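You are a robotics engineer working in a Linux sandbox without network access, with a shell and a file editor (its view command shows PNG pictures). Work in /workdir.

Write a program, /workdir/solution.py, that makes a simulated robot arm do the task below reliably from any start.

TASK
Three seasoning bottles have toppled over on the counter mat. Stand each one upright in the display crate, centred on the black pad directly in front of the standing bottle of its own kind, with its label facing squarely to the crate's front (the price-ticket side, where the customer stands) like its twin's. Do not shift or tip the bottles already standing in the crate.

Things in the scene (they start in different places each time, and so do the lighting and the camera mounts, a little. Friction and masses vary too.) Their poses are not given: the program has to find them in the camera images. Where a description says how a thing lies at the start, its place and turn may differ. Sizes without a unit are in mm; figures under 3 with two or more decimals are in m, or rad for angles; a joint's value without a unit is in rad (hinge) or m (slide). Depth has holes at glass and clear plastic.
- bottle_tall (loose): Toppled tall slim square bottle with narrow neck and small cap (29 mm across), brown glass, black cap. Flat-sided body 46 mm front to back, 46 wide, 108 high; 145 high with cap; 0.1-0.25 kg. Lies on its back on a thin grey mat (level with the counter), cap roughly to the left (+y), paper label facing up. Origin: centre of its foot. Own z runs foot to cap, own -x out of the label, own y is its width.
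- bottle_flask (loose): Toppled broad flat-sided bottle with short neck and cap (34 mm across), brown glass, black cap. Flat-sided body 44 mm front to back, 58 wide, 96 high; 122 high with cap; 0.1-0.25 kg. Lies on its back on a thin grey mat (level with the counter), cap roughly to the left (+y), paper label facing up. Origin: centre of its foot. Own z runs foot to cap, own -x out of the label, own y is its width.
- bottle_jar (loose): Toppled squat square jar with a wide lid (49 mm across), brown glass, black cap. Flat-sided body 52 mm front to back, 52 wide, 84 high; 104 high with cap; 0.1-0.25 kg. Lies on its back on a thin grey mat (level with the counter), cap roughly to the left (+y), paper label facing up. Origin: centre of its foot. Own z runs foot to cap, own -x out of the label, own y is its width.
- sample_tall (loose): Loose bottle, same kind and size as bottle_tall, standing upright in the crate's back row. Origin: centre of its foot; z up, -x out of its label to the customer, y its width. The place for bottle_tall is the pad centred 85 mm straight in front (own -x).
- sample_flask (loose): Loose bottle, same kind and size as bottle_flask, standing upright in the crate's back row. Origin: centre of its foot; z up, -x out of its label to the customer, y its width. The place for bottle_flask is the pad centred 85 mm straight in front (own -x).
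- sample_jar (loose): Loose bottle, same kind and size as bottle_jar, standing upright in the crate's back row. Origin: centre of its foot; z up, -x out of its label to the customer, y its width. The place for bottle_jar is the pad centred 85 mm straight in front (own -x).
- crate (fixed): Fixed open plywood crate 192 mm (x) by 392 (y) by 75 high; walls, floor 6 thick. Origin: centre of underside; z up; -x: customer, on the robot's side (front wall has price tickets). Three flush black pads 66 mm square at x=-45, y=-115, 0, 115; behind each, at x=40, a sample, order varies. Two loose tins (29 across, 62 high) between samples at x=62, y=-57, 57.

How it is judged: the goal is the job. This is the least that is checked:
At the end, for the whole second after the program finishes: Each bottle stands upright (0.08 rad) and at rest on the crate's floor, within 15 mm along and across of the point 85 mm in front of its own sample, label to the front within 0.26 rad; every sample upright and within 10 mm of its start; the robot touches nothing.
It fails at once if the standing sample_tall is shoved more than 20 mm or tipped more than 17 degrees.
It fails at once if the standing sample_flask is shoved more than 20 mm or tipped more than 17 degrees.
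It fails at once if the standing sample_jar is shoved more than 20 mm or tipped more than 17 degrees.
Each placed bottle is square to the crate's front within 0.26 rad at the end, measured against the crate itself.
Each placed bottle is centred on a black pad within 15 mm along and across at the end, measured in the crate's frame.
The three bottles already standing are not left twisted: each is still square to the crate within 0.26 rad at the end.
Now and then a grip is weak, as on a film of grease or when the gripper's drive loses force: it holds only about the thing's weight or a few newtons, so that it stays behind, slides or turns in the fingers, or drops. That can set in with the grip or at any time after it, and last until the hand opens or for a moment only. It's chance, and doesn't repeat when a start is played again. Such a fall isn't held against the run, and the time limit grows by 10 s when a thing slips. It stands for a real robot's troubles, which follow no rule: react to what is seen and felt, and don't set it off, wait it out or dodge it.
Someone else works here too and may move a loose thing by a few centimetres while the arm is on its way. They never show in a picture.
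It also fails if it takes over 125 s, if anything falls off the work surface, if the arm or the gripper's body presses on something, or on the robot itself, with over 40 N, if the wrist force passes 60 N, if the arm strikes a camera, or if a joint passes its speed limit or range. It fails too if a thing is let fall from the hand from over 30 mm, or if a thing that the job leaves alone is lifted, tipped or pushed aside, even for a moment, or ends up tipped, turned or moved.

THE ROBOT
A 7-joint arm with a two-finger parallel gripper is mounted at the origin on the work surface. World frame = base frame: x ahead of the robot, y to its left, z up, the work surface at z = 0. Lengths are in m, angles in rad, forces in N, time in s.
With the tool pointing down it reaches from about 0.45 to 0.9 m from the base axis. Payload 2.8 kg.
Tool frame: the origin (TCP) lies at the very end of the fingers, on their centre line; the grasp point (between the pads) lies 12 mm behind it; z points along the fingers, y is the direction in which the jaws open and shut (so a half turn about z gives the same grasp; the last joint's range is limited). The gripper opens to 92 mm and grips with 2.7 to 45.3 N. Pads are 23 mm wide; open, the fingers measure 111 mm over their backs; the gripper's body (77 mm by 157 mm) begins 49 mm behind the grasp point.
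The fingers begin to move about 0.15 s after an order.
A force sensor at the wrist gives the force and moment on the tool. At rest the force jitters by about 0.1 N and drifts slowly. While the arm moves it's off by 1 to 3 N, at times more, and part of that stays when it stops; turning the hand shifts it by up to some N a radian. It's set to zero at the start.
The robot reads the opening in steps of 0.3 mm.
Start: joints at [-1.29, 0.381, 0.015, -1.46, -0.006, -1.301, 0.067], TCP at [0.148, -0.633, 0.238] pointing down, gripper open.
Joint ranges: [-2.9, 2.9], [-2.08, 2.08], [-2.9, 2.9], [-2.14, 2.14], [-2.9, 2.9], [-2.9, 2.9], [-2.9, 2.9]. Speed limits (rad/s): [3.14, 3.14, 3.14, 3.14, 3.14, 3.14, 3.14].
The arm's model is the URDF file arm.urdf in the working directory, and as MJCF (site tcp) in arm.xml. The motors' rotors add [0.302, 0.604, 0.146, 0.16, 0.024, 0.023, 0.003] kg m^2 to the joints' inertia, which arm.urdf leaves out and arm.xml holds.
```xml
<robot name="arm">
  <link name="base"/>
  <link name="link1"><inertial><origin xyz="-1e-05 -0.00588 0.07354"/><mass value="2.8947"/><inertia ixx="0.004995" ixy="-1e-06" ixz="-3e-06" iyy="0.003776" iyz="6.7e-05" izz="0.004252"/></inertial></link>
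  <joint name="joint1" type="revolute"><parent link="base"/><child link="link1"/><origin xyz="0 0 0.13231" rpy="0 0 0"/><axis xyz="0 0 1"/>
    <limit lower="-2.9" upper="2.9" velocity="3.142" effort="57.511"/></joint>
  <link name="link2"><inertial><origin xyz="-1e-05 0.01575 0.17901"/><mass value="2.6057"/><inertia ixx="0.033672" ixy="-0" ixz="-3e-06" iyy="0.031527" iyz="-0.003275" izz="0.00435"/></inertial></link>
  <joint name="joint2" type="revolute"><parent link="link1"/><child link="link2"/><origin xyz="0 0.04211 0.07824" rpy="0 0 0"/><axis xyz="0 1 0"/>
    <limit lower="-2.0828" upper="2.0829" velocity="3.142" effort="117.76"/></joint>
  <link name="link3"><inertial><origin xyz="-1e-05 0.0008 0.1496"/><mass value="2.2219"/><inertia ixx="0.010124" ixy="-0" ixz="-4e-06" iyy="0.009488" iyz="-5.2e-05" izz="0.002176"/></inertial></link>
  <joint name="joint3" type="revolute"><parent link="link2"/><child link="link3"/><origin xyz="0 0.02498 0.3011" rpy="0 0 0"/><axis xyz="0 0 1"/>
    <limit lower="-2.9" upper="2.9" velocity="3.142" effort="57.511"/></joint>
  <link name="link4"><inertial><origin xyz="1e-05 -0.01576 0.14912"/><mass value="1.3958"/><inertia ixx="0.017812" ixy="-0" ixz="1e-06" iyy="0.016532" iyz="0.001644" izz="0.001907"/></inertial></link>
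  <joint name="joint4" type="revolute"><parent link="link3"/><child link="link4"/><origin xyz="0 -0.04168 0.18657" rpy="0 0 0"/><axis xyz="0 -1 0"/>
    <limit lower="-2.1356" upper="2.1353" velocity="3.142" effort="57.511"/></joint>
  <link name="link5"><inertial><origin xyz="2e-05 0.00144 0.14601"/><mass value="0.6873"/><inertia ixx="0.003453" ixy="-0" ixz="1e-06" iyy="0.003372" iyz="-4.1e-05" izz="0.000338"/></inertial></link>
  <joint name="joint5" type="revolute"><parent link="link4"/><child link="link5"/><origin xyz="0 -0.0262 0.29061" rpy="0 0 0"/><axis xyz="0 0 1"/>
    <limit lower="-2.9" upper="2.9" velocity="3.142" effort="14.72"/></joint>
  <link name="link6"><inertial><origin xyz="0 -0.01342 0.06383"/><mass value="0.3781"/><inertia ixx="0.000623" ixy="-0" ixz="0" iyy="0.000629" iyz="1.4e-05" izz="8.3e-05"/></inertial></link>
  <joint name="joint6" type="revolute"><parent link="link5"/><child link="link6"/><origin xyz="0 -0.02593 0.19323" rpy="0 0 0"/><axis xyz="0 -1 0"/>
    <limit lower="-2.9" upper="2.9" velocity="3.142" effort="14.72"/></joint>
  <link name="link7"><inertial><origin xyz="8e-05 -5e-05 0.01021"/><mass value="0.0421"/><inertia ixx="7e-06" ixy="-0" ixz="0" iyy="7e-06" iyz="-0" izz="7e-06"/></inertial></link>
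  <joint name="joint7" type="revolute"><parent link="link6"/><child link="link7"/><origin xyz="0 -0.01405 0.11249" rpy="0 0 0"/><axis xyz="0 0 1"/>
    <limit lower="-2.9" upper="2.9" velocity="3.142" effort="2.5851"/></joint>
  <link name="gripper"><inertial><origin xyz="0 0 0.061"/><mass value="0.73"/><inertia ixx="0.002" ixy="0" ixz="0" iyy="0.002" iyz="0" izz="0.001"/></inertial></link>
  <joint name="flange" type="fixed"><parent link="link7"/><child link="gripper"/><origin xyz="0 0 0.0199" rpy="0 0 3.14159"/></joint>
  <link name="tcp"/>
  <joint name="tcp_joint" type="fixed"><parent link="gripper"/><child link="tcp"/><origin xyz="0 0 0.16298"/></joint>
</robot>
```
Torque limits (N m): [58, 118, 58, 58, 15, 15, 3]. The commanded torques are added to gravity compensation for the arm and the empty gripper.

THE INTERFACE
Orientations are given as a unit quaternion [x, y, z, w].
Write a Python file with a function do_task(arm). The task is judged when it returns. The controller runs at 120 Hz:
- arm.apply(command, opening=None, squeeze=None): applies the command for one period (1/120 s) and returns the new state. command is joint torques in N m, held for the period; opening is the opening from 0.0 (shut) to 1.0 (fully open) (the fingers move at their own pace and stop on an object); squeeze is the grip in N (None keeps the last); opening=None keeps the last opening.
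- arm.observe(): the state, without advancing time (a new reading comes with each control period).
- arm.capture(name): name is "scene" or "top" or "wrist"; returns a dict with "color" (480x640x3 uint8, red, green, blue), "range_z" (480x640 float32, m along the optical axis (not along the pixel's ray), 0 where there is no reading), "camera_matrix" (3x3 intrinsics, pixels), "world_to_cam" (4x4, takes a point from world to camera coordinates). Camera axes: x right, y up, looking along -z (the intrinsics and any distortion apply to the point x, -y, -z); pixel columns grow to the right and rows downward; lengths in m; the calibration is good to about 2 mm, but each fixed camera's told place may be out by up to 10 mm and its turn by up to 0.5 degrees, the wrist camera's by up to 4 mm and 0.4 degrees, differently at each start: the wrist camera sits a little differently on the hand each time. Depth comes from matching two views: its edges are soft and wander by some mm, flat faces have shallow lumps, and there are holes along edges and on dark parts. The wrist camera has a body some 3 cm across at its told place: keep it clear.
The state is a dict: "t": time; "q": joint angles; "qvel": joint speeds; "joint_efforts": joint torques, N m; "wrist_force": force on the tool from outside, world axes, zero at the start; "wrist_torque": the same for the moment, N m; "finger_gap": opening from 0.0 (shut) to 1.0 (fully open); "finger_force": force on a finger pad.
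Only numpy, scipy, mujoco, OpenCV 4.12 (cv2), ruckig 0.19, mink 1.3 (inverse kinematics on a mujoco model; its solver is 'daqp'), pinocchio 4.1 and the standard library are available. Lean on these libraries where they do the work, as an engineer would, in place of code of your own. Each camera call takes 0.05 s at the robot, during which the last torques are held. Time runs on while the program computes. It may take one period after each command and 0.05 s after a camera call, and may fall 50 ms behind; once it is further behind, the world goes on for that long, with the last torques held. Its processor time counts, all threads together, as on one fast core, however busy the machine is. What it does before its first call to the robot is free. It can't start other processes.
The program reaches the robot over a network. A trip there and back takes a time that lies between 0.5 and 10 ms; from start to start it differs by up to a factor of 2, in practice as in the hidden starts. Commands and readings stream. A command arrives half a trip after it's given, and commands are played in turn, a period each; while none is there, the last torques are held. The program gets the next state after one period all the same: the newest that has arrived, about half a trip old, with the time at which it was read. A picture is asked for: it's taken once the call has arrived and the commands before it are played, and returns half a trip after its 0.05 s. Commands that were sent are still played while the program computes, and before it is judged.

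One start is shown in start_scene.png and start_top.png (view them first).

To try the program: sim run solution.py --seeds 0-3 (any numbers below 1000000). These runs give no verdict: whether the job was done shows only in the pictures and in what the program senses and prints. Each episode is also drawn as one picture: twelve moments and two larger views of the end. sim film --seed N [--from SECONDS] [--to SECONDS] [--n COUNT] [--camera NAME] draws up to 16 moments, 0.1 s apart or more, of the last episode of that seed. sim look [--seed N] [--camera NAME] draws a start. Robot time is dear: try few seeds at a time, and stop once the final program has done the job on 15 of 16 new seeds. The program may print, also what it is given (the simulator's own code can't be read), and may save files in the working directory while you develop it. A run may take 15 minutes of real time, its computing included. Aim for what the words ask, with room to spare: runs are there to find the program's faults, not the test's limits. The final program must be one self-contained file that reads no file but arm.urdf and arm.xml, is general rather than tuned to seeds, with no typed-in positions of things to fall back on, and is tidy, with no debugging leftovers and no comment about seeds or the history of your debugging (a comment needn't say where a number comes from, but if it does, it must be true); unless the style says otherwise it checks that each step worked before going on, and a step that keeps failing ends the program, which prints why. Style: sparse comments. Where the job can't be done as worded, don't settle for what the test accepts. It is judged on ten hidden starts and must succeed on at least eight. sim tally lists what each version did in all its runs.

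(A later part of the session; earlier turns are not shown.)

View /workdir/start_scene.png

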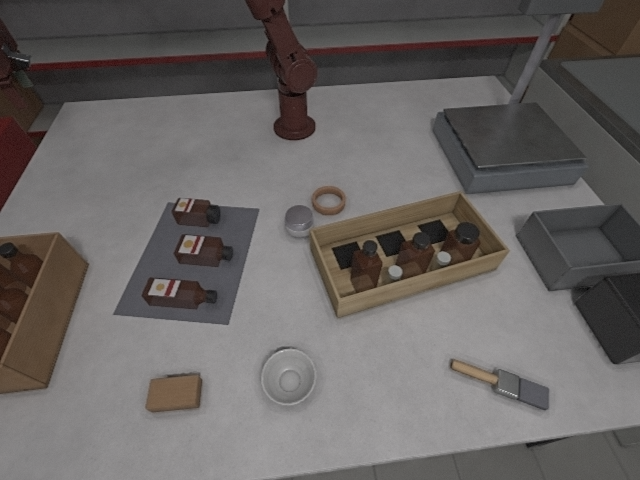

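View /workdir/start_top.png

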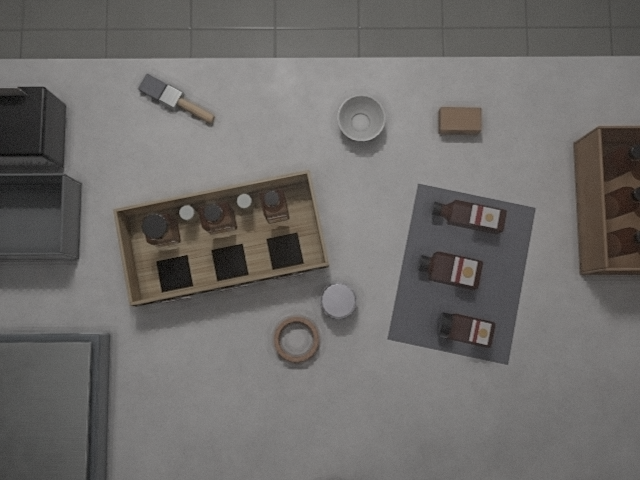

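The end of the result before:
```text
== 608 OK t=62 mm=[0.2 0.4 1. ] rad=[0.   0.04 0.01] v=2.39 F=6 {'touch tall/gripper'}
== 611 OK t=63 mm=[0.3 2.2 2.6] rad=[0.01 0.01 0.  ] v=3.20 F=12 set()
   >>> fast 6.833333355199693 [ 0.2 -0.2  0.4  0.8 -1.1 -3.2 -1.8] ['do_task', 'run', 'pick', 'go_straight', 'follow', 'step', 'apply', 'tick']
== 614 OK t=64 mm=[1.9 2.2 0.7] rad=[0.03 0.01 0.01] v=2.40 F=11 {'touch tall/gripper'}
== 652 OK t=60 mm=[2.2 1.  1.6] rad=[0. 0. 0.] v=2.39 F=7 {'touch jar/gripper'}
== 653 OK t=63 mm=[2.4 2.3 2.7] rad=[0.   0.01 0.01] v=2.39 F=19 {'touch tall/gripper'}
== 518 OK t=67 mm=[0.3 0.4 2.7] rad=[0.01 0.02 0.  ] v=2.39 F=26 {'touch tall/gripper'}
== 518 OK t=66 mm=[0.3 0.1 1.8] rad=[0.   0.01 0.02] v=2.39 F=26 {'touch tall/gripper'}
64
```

```bash
cd /workdir; md5sum solution.py; sim run solution.py --seeds 100-103 | grep -v "turning it\|to its pad"
```

```text
19b7135b6a5e4a8d7bbfbb4bc65ea65b  solution.py
seed 100: ran (65.04 s, 0.32 s of it while the program computed)
  peaks (forces smoothed over 0.04 s; joint_speed as a share of its limit): {'wrist_N': 4.11, 'joint_speed': 0.76}
  printed:
      63.7 s  all three bottles stand on their pads
seed 101: ran (66.8 s, 0.2 s of it while the program computed)
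  peaks (forces smoothed over 0.04 s; joint_speed as a share of its limit): {'wrist_N': 4.09, 'joint_speed': 0.76}
  printed:
      65.4 s  all three bottles stand on their pads
seed 102: ran (66.97 s, 0.29 s of it while the program computed)
  peaks (forces smoothed over 0.04 s; joint_speed as a share of its limit): {'wrist_N': 3.95, 'joint_speed': 0.76}
  printed:
      65.6 s  all three bottles stand on their pads
seed 103: ran (62.38 s, 0.2 s of it while the program computed)
  peaks (forces smoothed over 0.04 s; joint_speed as a share of its limit): {'wrist_N': 4.35, 'joint_speed': 0.76}
  printed:
      61.0 s  all three bottles stand on their pads
seed 100 drawn, picture: /workdir/pics/film_19_100.png
seed 101 drawn, picture: /workdir/pics/film_19_101.png
seed 102 drawn, picture: /workdir/pics/film_19_102.png
seed 103 drawn, picture: /workdir/pics/film_19_103.png
4 run
```

```bash
cd /workdir; cat > dev/ends.py <<'E'
import sys,cv2,glob,numpy as np
ims=[cv2.imread(sorted(glob.glob(f'pics/film_*_{s}.png'))[-1])[675:] for s in sys.argv[1:]]
ims=[np.hstack([i[:,:600],cv2.resize(i[90:360,640:1000],(600,450),interpolation=cv2.INTER_CUBIC)]) for i in ims]
cv2.imwrite('pics/a.png',cv2.convertScaleAbs(np.vstack(ims),alpha=1.4))
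E
python3 dev/ends.py 100 101 102 103
```

View /workdir/pics/a.png

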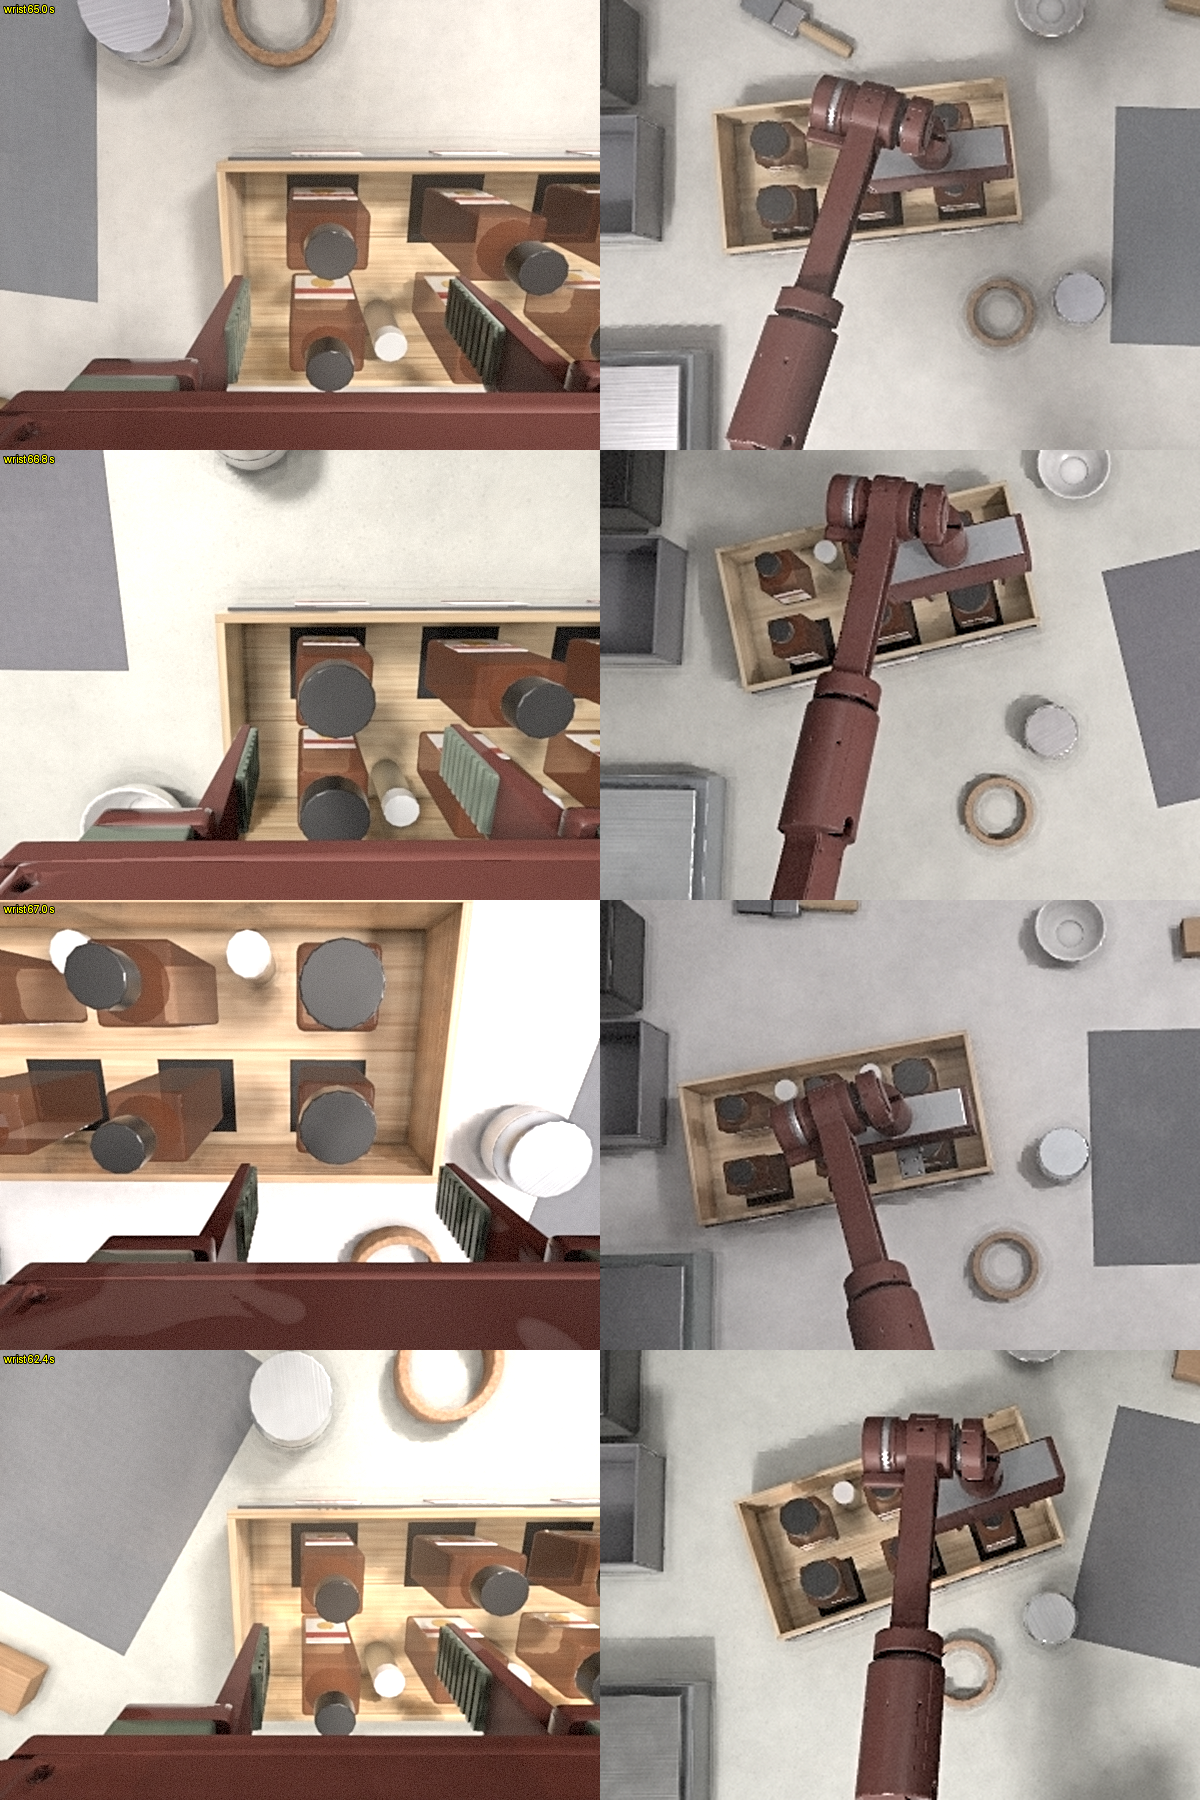

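```bash
cd /workdir && md5sum solution.py && sim run solution.py --seeds 104-107 | grep -v "turning it\|to its pad"; python3 dev/ends.py 104 105 106 107
```

```text
19b7135b6a5e4a8d7bbfbb4bc65ea65b  solution.py
seed 104: ran (68.58 s, 0.27 s of it while the program computed)
  peaks (forces smoothed over 0.04 s; joint_speed as a share of its limit): {'wrist_N': 4.24, 'joint_speed': 0.76}
  printed:
      67.2 s  all three bottles stand on their pads
seed 105: ran (69.99 s, 0.28 s of it while the program computed)
  peaks (forces smoothed over 0.04 s; joint_speed as a share of its limit): {'wrist_N': 4.74, 'joint_speed': 0.76}
  printed:
      29.7 s  jar: the grip has weakened, putting it down
      68.6 s  all three bottles stand on their pads
seed 106: ran (67.92 s, 0.3 s of it while the program computed)
  peaks (forces smoothed over 0.04 s; joint_speed as a share of its limit): {'wrist_N': 4.31, 'joint_speed': 0.76}
  printed:
      66.5 s  all three bottles stand on their pads
seed 107: ran (77.08 s, 0.37 s of it while the program computed)
  peaks (forces smoothed over 0.04 s; joint_speed as a share of its limit): {'wrist_N': 5.6, 'joint_speed': 0.76}
  printed:
       8.0 s  jar: no sound grip
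      48.5 s  tall: the scene has changed
      49.3 s  tall: the scene has changed
      54.5 s  tall: slipping, putting it down
      55.7 s  tall: the grip has weakened, putting it down
      75.7 s  all three bottles stand on their pads
seed 104 drawn, picture: /workdir/pics/film_23_104.png
seed 105 drawn, picture: /workdir/pics/film_23_105.png
seed 106 drawn, picture: /workdir/pics/film_23_106.png
seed 107 drawn, picture: /workdir/pics/film_23_107.png
4 run
```

View /workdir/pics/a.png

View /workdir/pics/film_23_107.png

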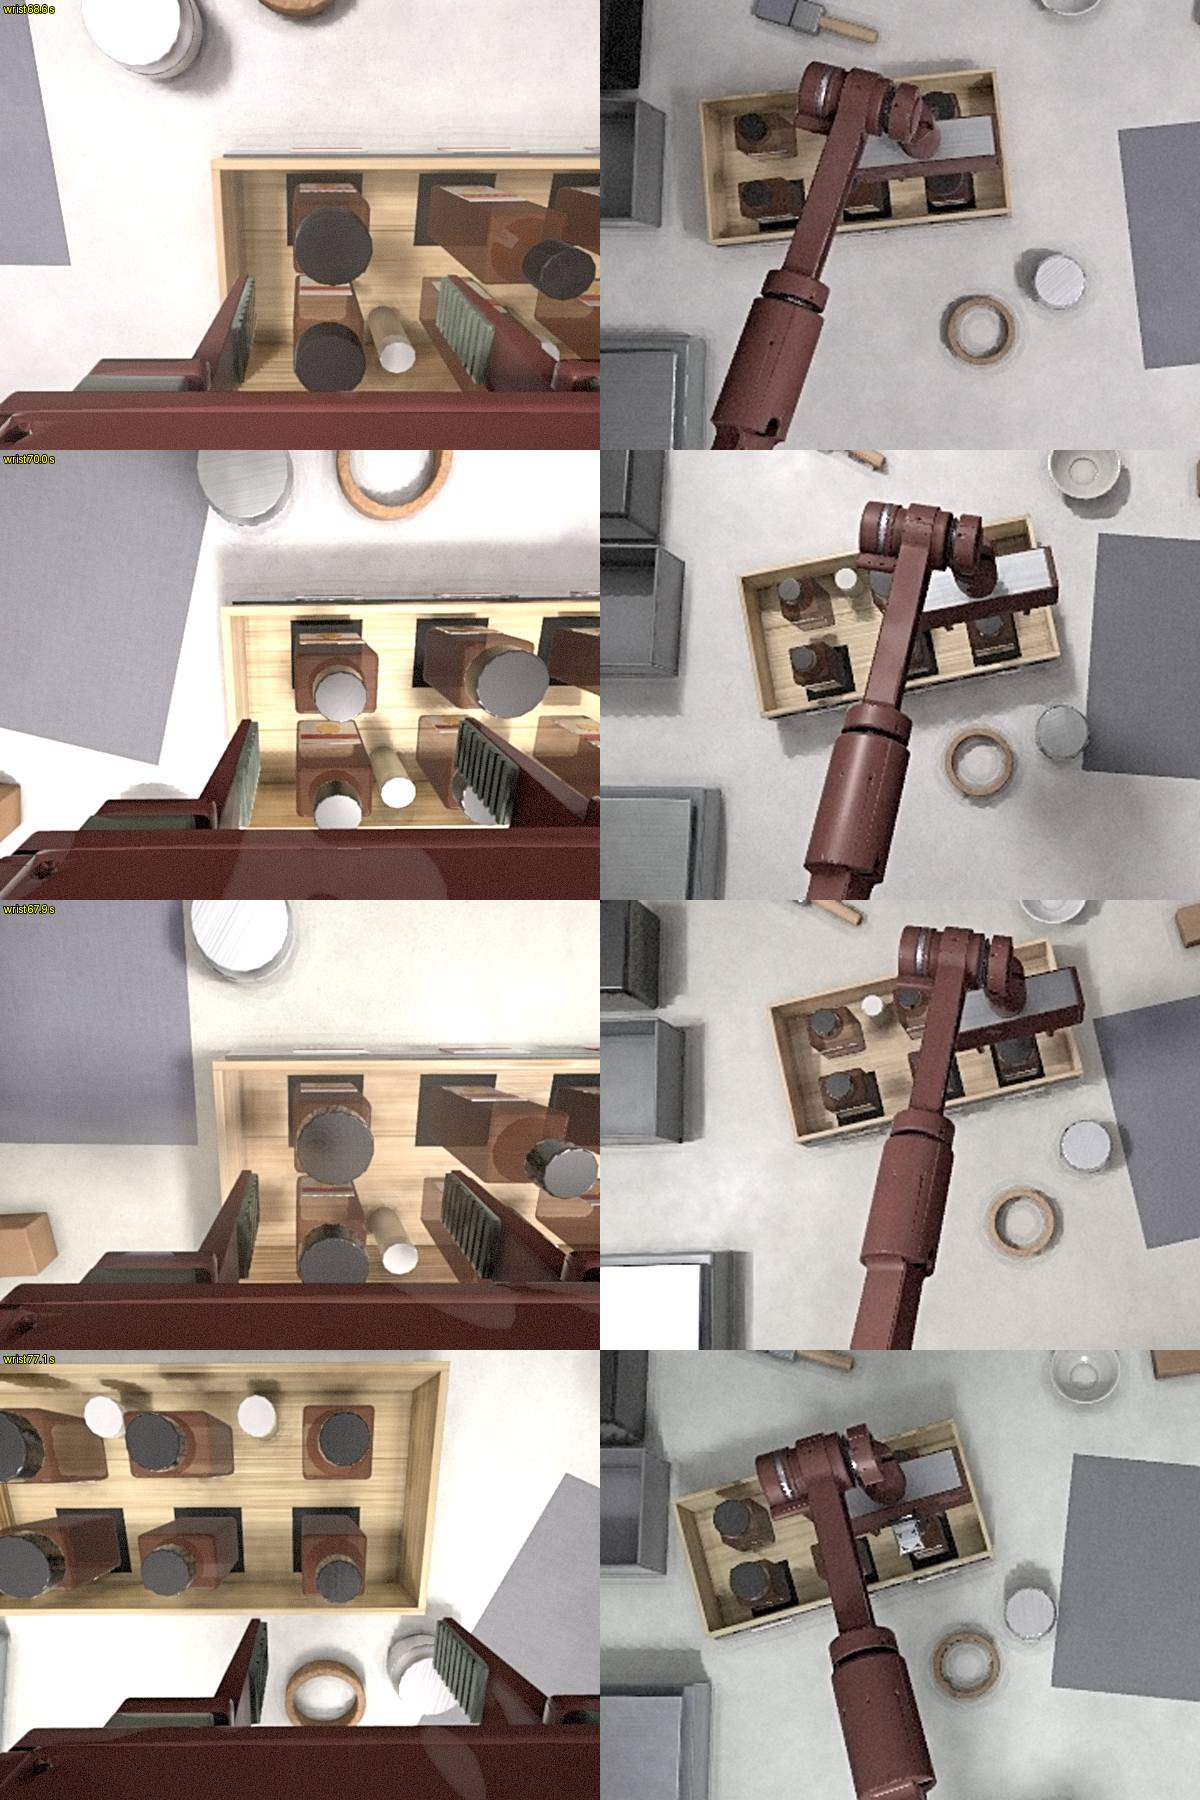

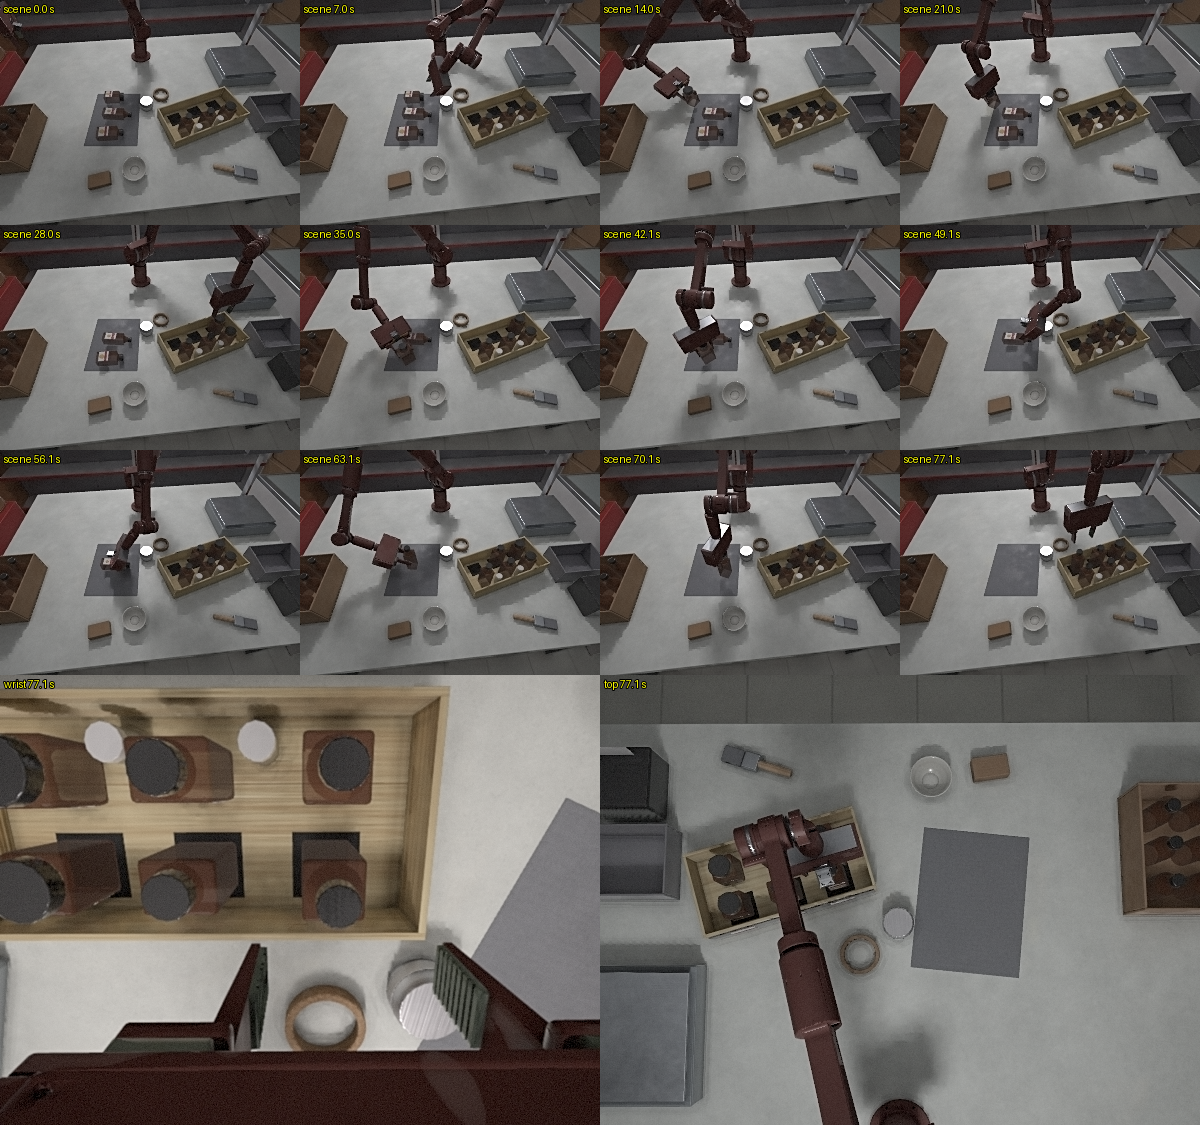

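```bash
cd /workdir && sim film --seed 107 --from 53.2 --to 57.7 --n 16 --camera wrist; sim film --seed 107 --from 46 --to 50.5 --n 8 --camera top
```

```bash
cd /workdir && sim run solution.py --seeds 108-111 | grep -v "turning it\|to its pad"; python3 dev/ends.py 108 109 110 111
```

```text
picture: /workdir/pics/part_4_107.png
picture: /workdir/pics/part_5_107.png
```

```text
seed 108: ran (67.48 s, 0.29 s of it while the program computed)
  peaks (forces smoothed over 0.04 s; joint_speed as a share of its limit): {'wrist_N': 4.17, 'joint_speed': 0.76}
  printed:
      66.1 s  all three bottles stand on their pads
seed 109: ran (66.45 s, 0.2 s of it while the program computed)
  peaks (forces smoothed over 0.04 s; joint_speed as a share of its limit): {'wrist_N': 4.52, 'joint_speed': 0.76}
  printed:
      65.1 s  all three bottles stand on their pads
seed 110: ran (63.58 s, 0.23 s of it while the program computed)
  peaks (forces smoothed over 0.04 s; joint_speed as a share of its limit): {'wrist_N': 4.37, 'joint_speed': 0.76}
  printed:
      62.2 s  all three bottles stand on their pads
seed 111: ran (72.6 s, 0.38 s of it while the program computed)
  peaks (forces smoothed over 0.04 s; joint_speed as a share of its limit): {'wrist_N': 5.96, 'joint_speed': 0.76}
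  printed:
       9.8 s  tall: the grip has weakened, putting it down
      71.2 s  all three bottles stand on their pads
seed 108 drawn, picture: /workdir/pics/film_27_108.png
seed 109 drawn, picture: /workdir/pics/film_27_109.png
seed 110 drawn, picture: /workdir/pics/film_27_110.png
seed 111 drawn, picture: /workdir/pics/film_27_111.png
4 run
```

View /workdir/pics/part_4_107.png

View /workdir/pics/part_5_107.png

View /workdir/pics/a.png

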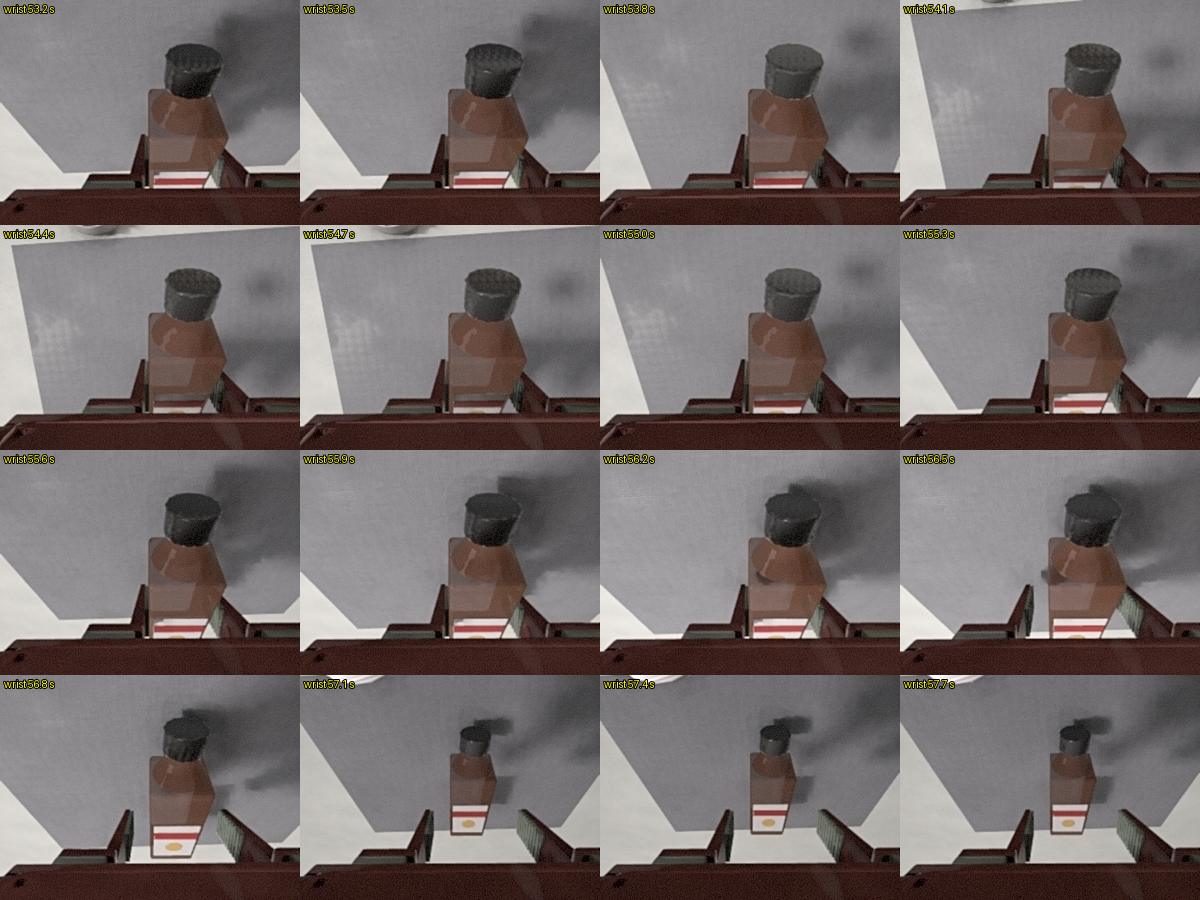

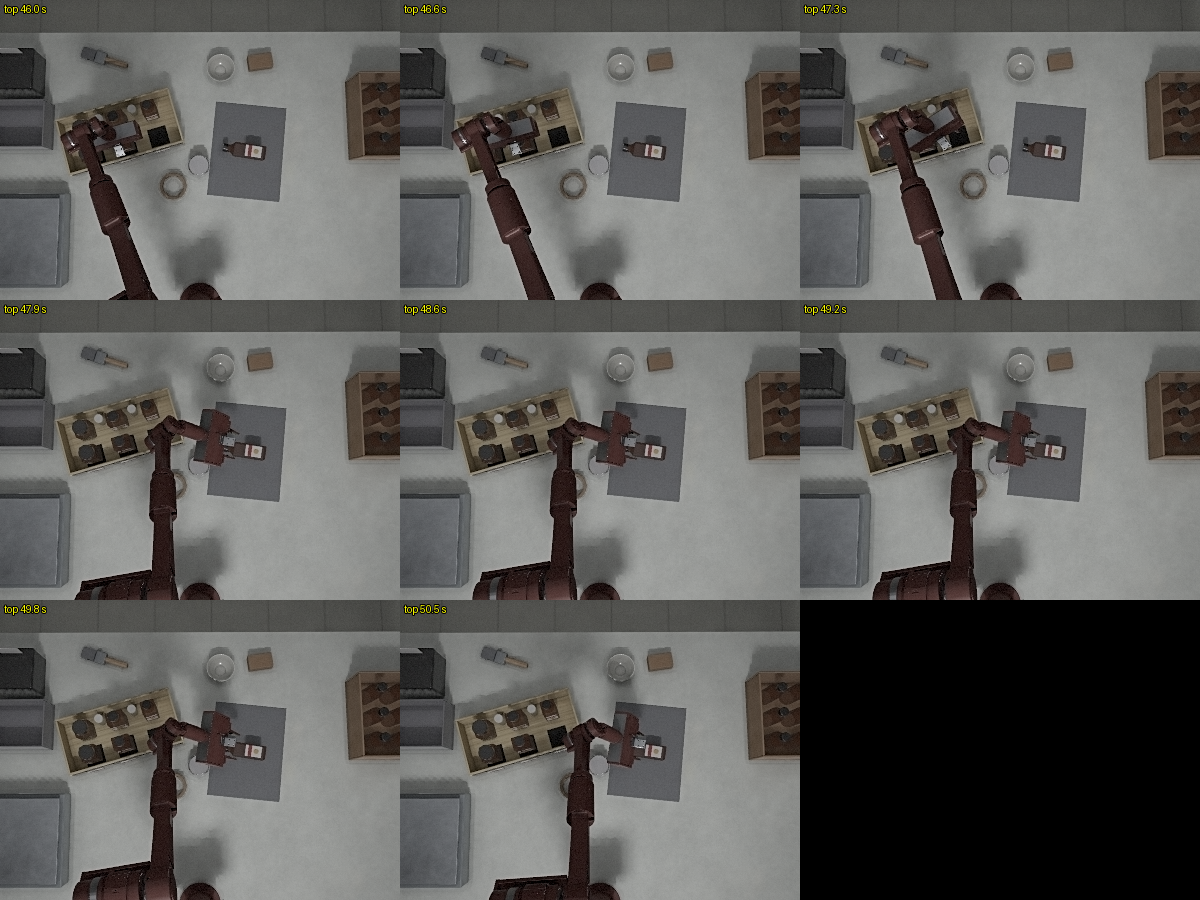

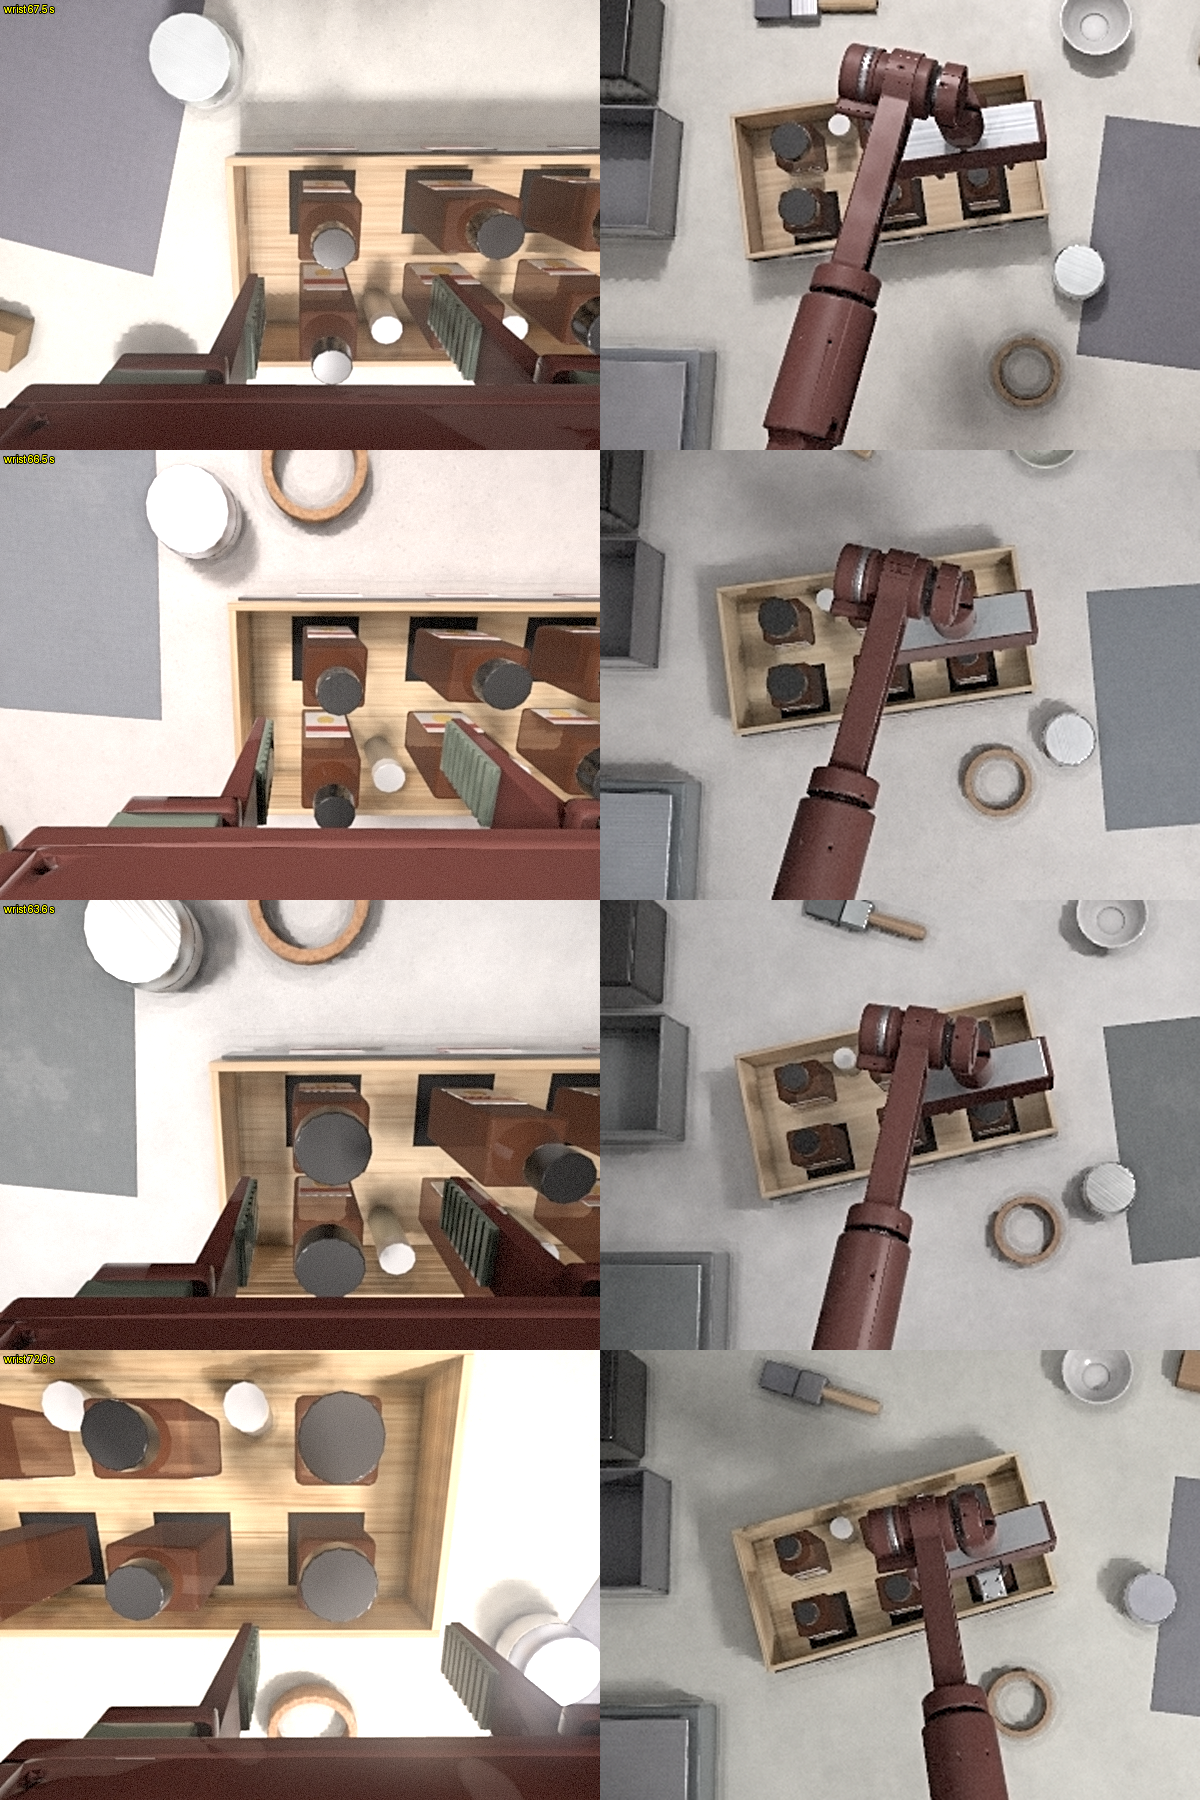

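```bash
cd /workdir && sim run solution.py --seeds 112-115 | grep -v "turning it\|to its pad"; python3 dev/ends.py 112 113 114 115; md5sum solution.py; sim tally
```

```text
seed 112: ran (74.6 s, 0.31 s of it while the program computed)
  peaks (forces smoothed over 0.04 s; joint_speed as a share of its limit): {'wrist_N': 5.91, 'joint_speed': 0.78}
  printed:
      61.0 s  jar: the grip has weakened, putting it down
      73.2 s  all three bottles stand on their pads
seed 113: ran (66.4 s, 0.3 s of it while the program computed)
  peaks (forces smoothed over 0.04 s; joint_speed as a share of its limit): {'wrist_N': 4.07, 'joint_speed': 0.76}
  printed:
      65.0 s  all three bottles stand on their pads
seed 114: ran (73.23 s, 0.26 s of it while the program computed)
  peaks (forces smoothed over 0.04 s; joint_speed as a share of its limit): {'wrist_N': 4.82, 'joint_speed': 0.76}
  printed:
      21.8 s  jar: the grip has weakened, putting it down
      71.9 s  all three bottles stand on their pads
seed 115: ran (62.27 s, 0.21 s of it while the program computed)
  peaks (forces smoothed over 0.04 s; joint_speed as a share of its limit): {'wrist_N': 3.82, 'joint_speed': 0.76}
  printed:
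      60.9 s  all three bottles stand on their pads
seed 112 drawn, picture: /workdir/pics/film_31_112.png
seed 113 drawn, picture: /workdir/pics/film_31_113.png
seed 114 drawn, picture: /workdir/pics/film_31_114.png
seed 115 drawn, picture: /workdir/pics/film_31_115.png
4 run
19b7135b6a5e4a8d7bbfbb4bc65ea65b  solution.py
version 1, dev/probe.py: 1 runs, on seeds 0; peak wrist force 0 N, highest fall 0 mm, largest shift of a thing to be left alone 0 mm
version 2, dev/probe2.py: 2 runs, on seeds 1-2; peak wrist force 3 N, highest fall 0 mm, largest shift of a thing to be left alone 0 mm
version 3, dev/logged.py: 2 runs, on seeds 1-2; peak wrist force 6 N, highest fall 0 mm, largest shift of a thing to be left alone 0 mm
version 4, dev/logged.py: 3 runs, on seeds 1-3; peak wrist force 4 N, highest fall 0 mm, largest shift of a thing to be left alone 0 mm
version 5, dev/logged.py: 3 runs, on seeds 4-6; peak wrist force 5 N, highest fall 0 mm, largest shift of a thing to be left alone 0 mm
version 6, dev/logged.py: 4 runs, on seeds 7-10; peak wrist force 4 N, highest fall 0 mm, largest shift of a thing to be left alone 0 mm
version 7, solution.py as it stands: 16 runs, on seeds 100-115; peak wrist force 6 N, highest fall 0 mm, largest shift of a thing to be left alone 0 mm
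```

View /workdir/pics/a.png

```bash
cd /workdir && grep -n "open(\|np.save\|imwrite\|seed\|TODO\|debug" solution.py; grep -n "^import\|^from" solution.py; wc -l solution.py
```

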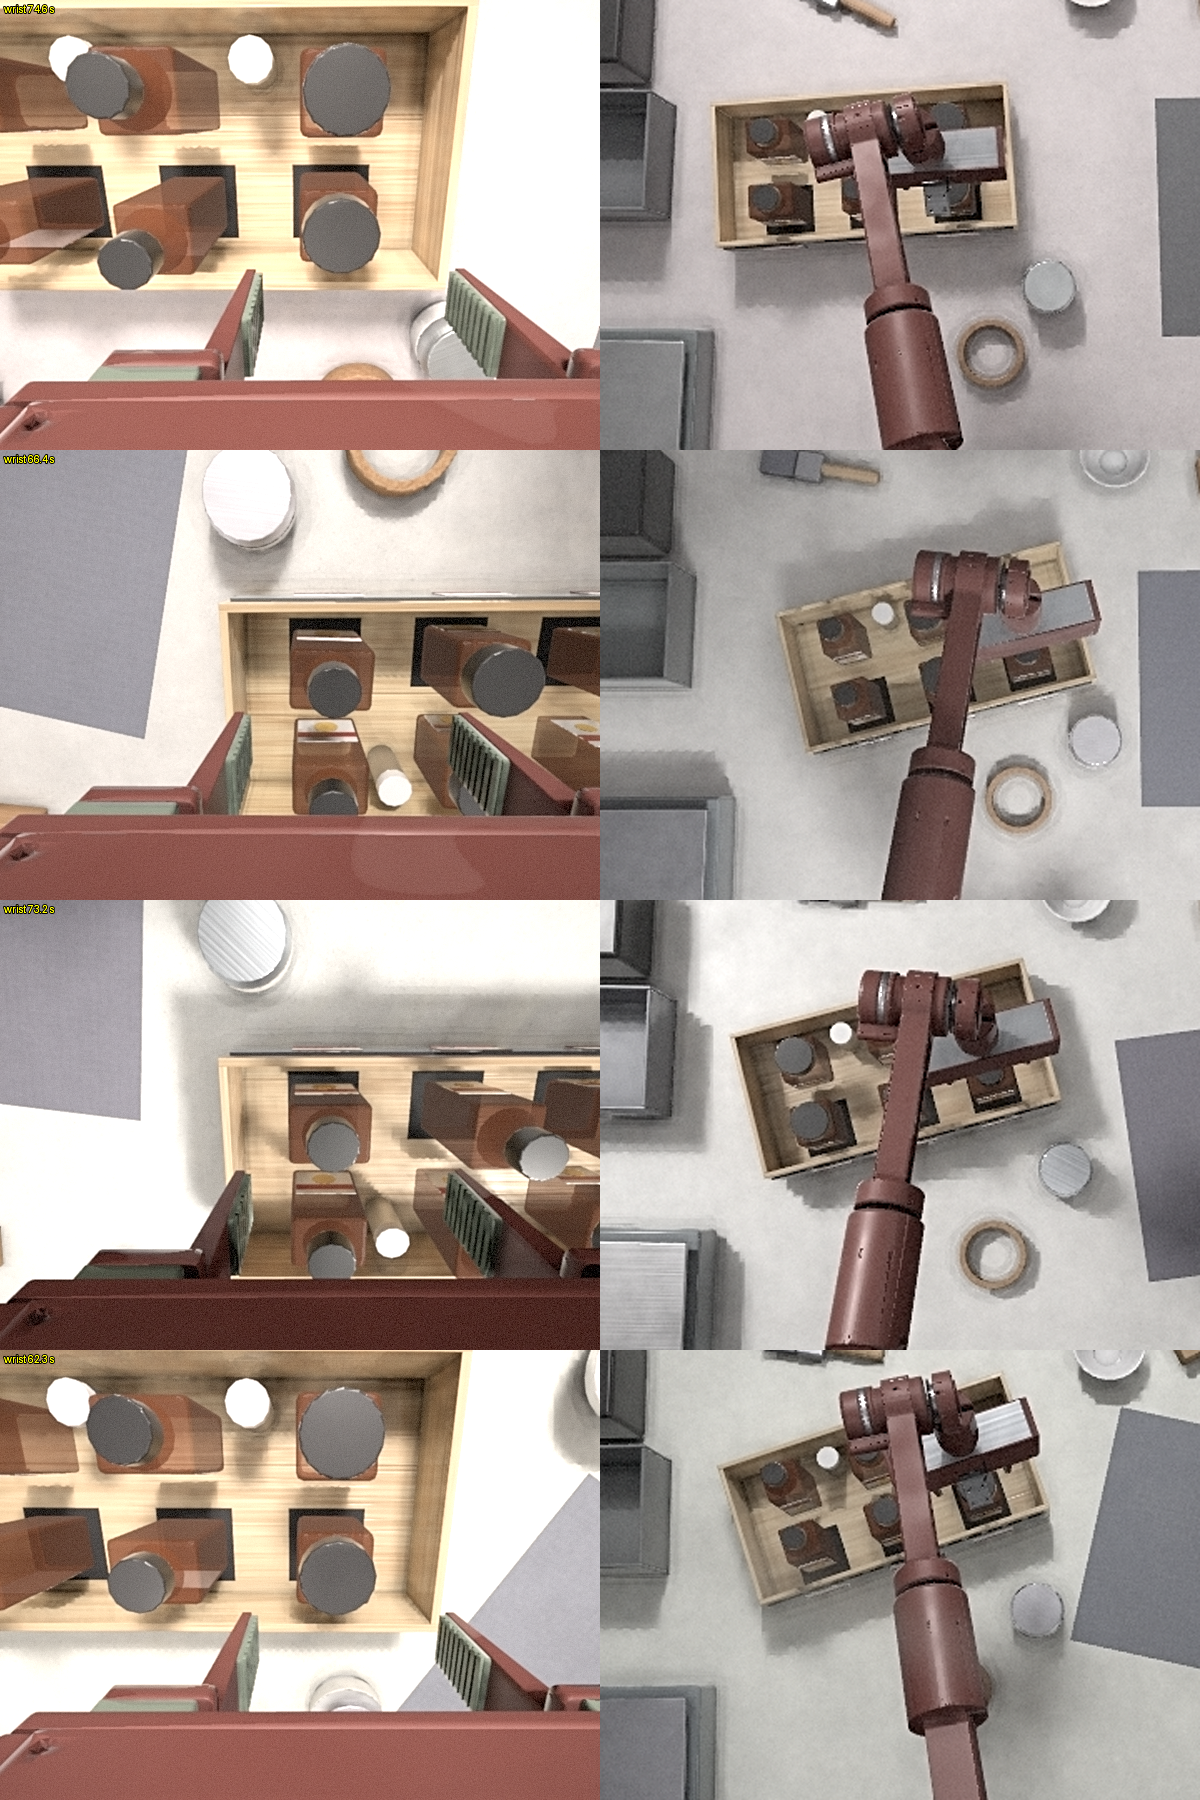

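```text
521:            seed = np.array([bearing - swivel, 0.4, swivel, -1.8, 0, -0.9, np.clip(roll, -2.7, 2.7)])
522:            q = self.solve(T, seed, relax=14)
6:import itertools
7:import time
8:from dataclasses import dataclass, field
10:import cv2
11:import mink
12:import mujoco
13:import numpy as np
14:import ruckig
15:from scipy import ndimage, optimize
16:from scipy.interpolate import CubicSpline
17:from scipy.spatial import KDTree
18:from scipy.spatial.transform import Rotation
1356 solution.py
```

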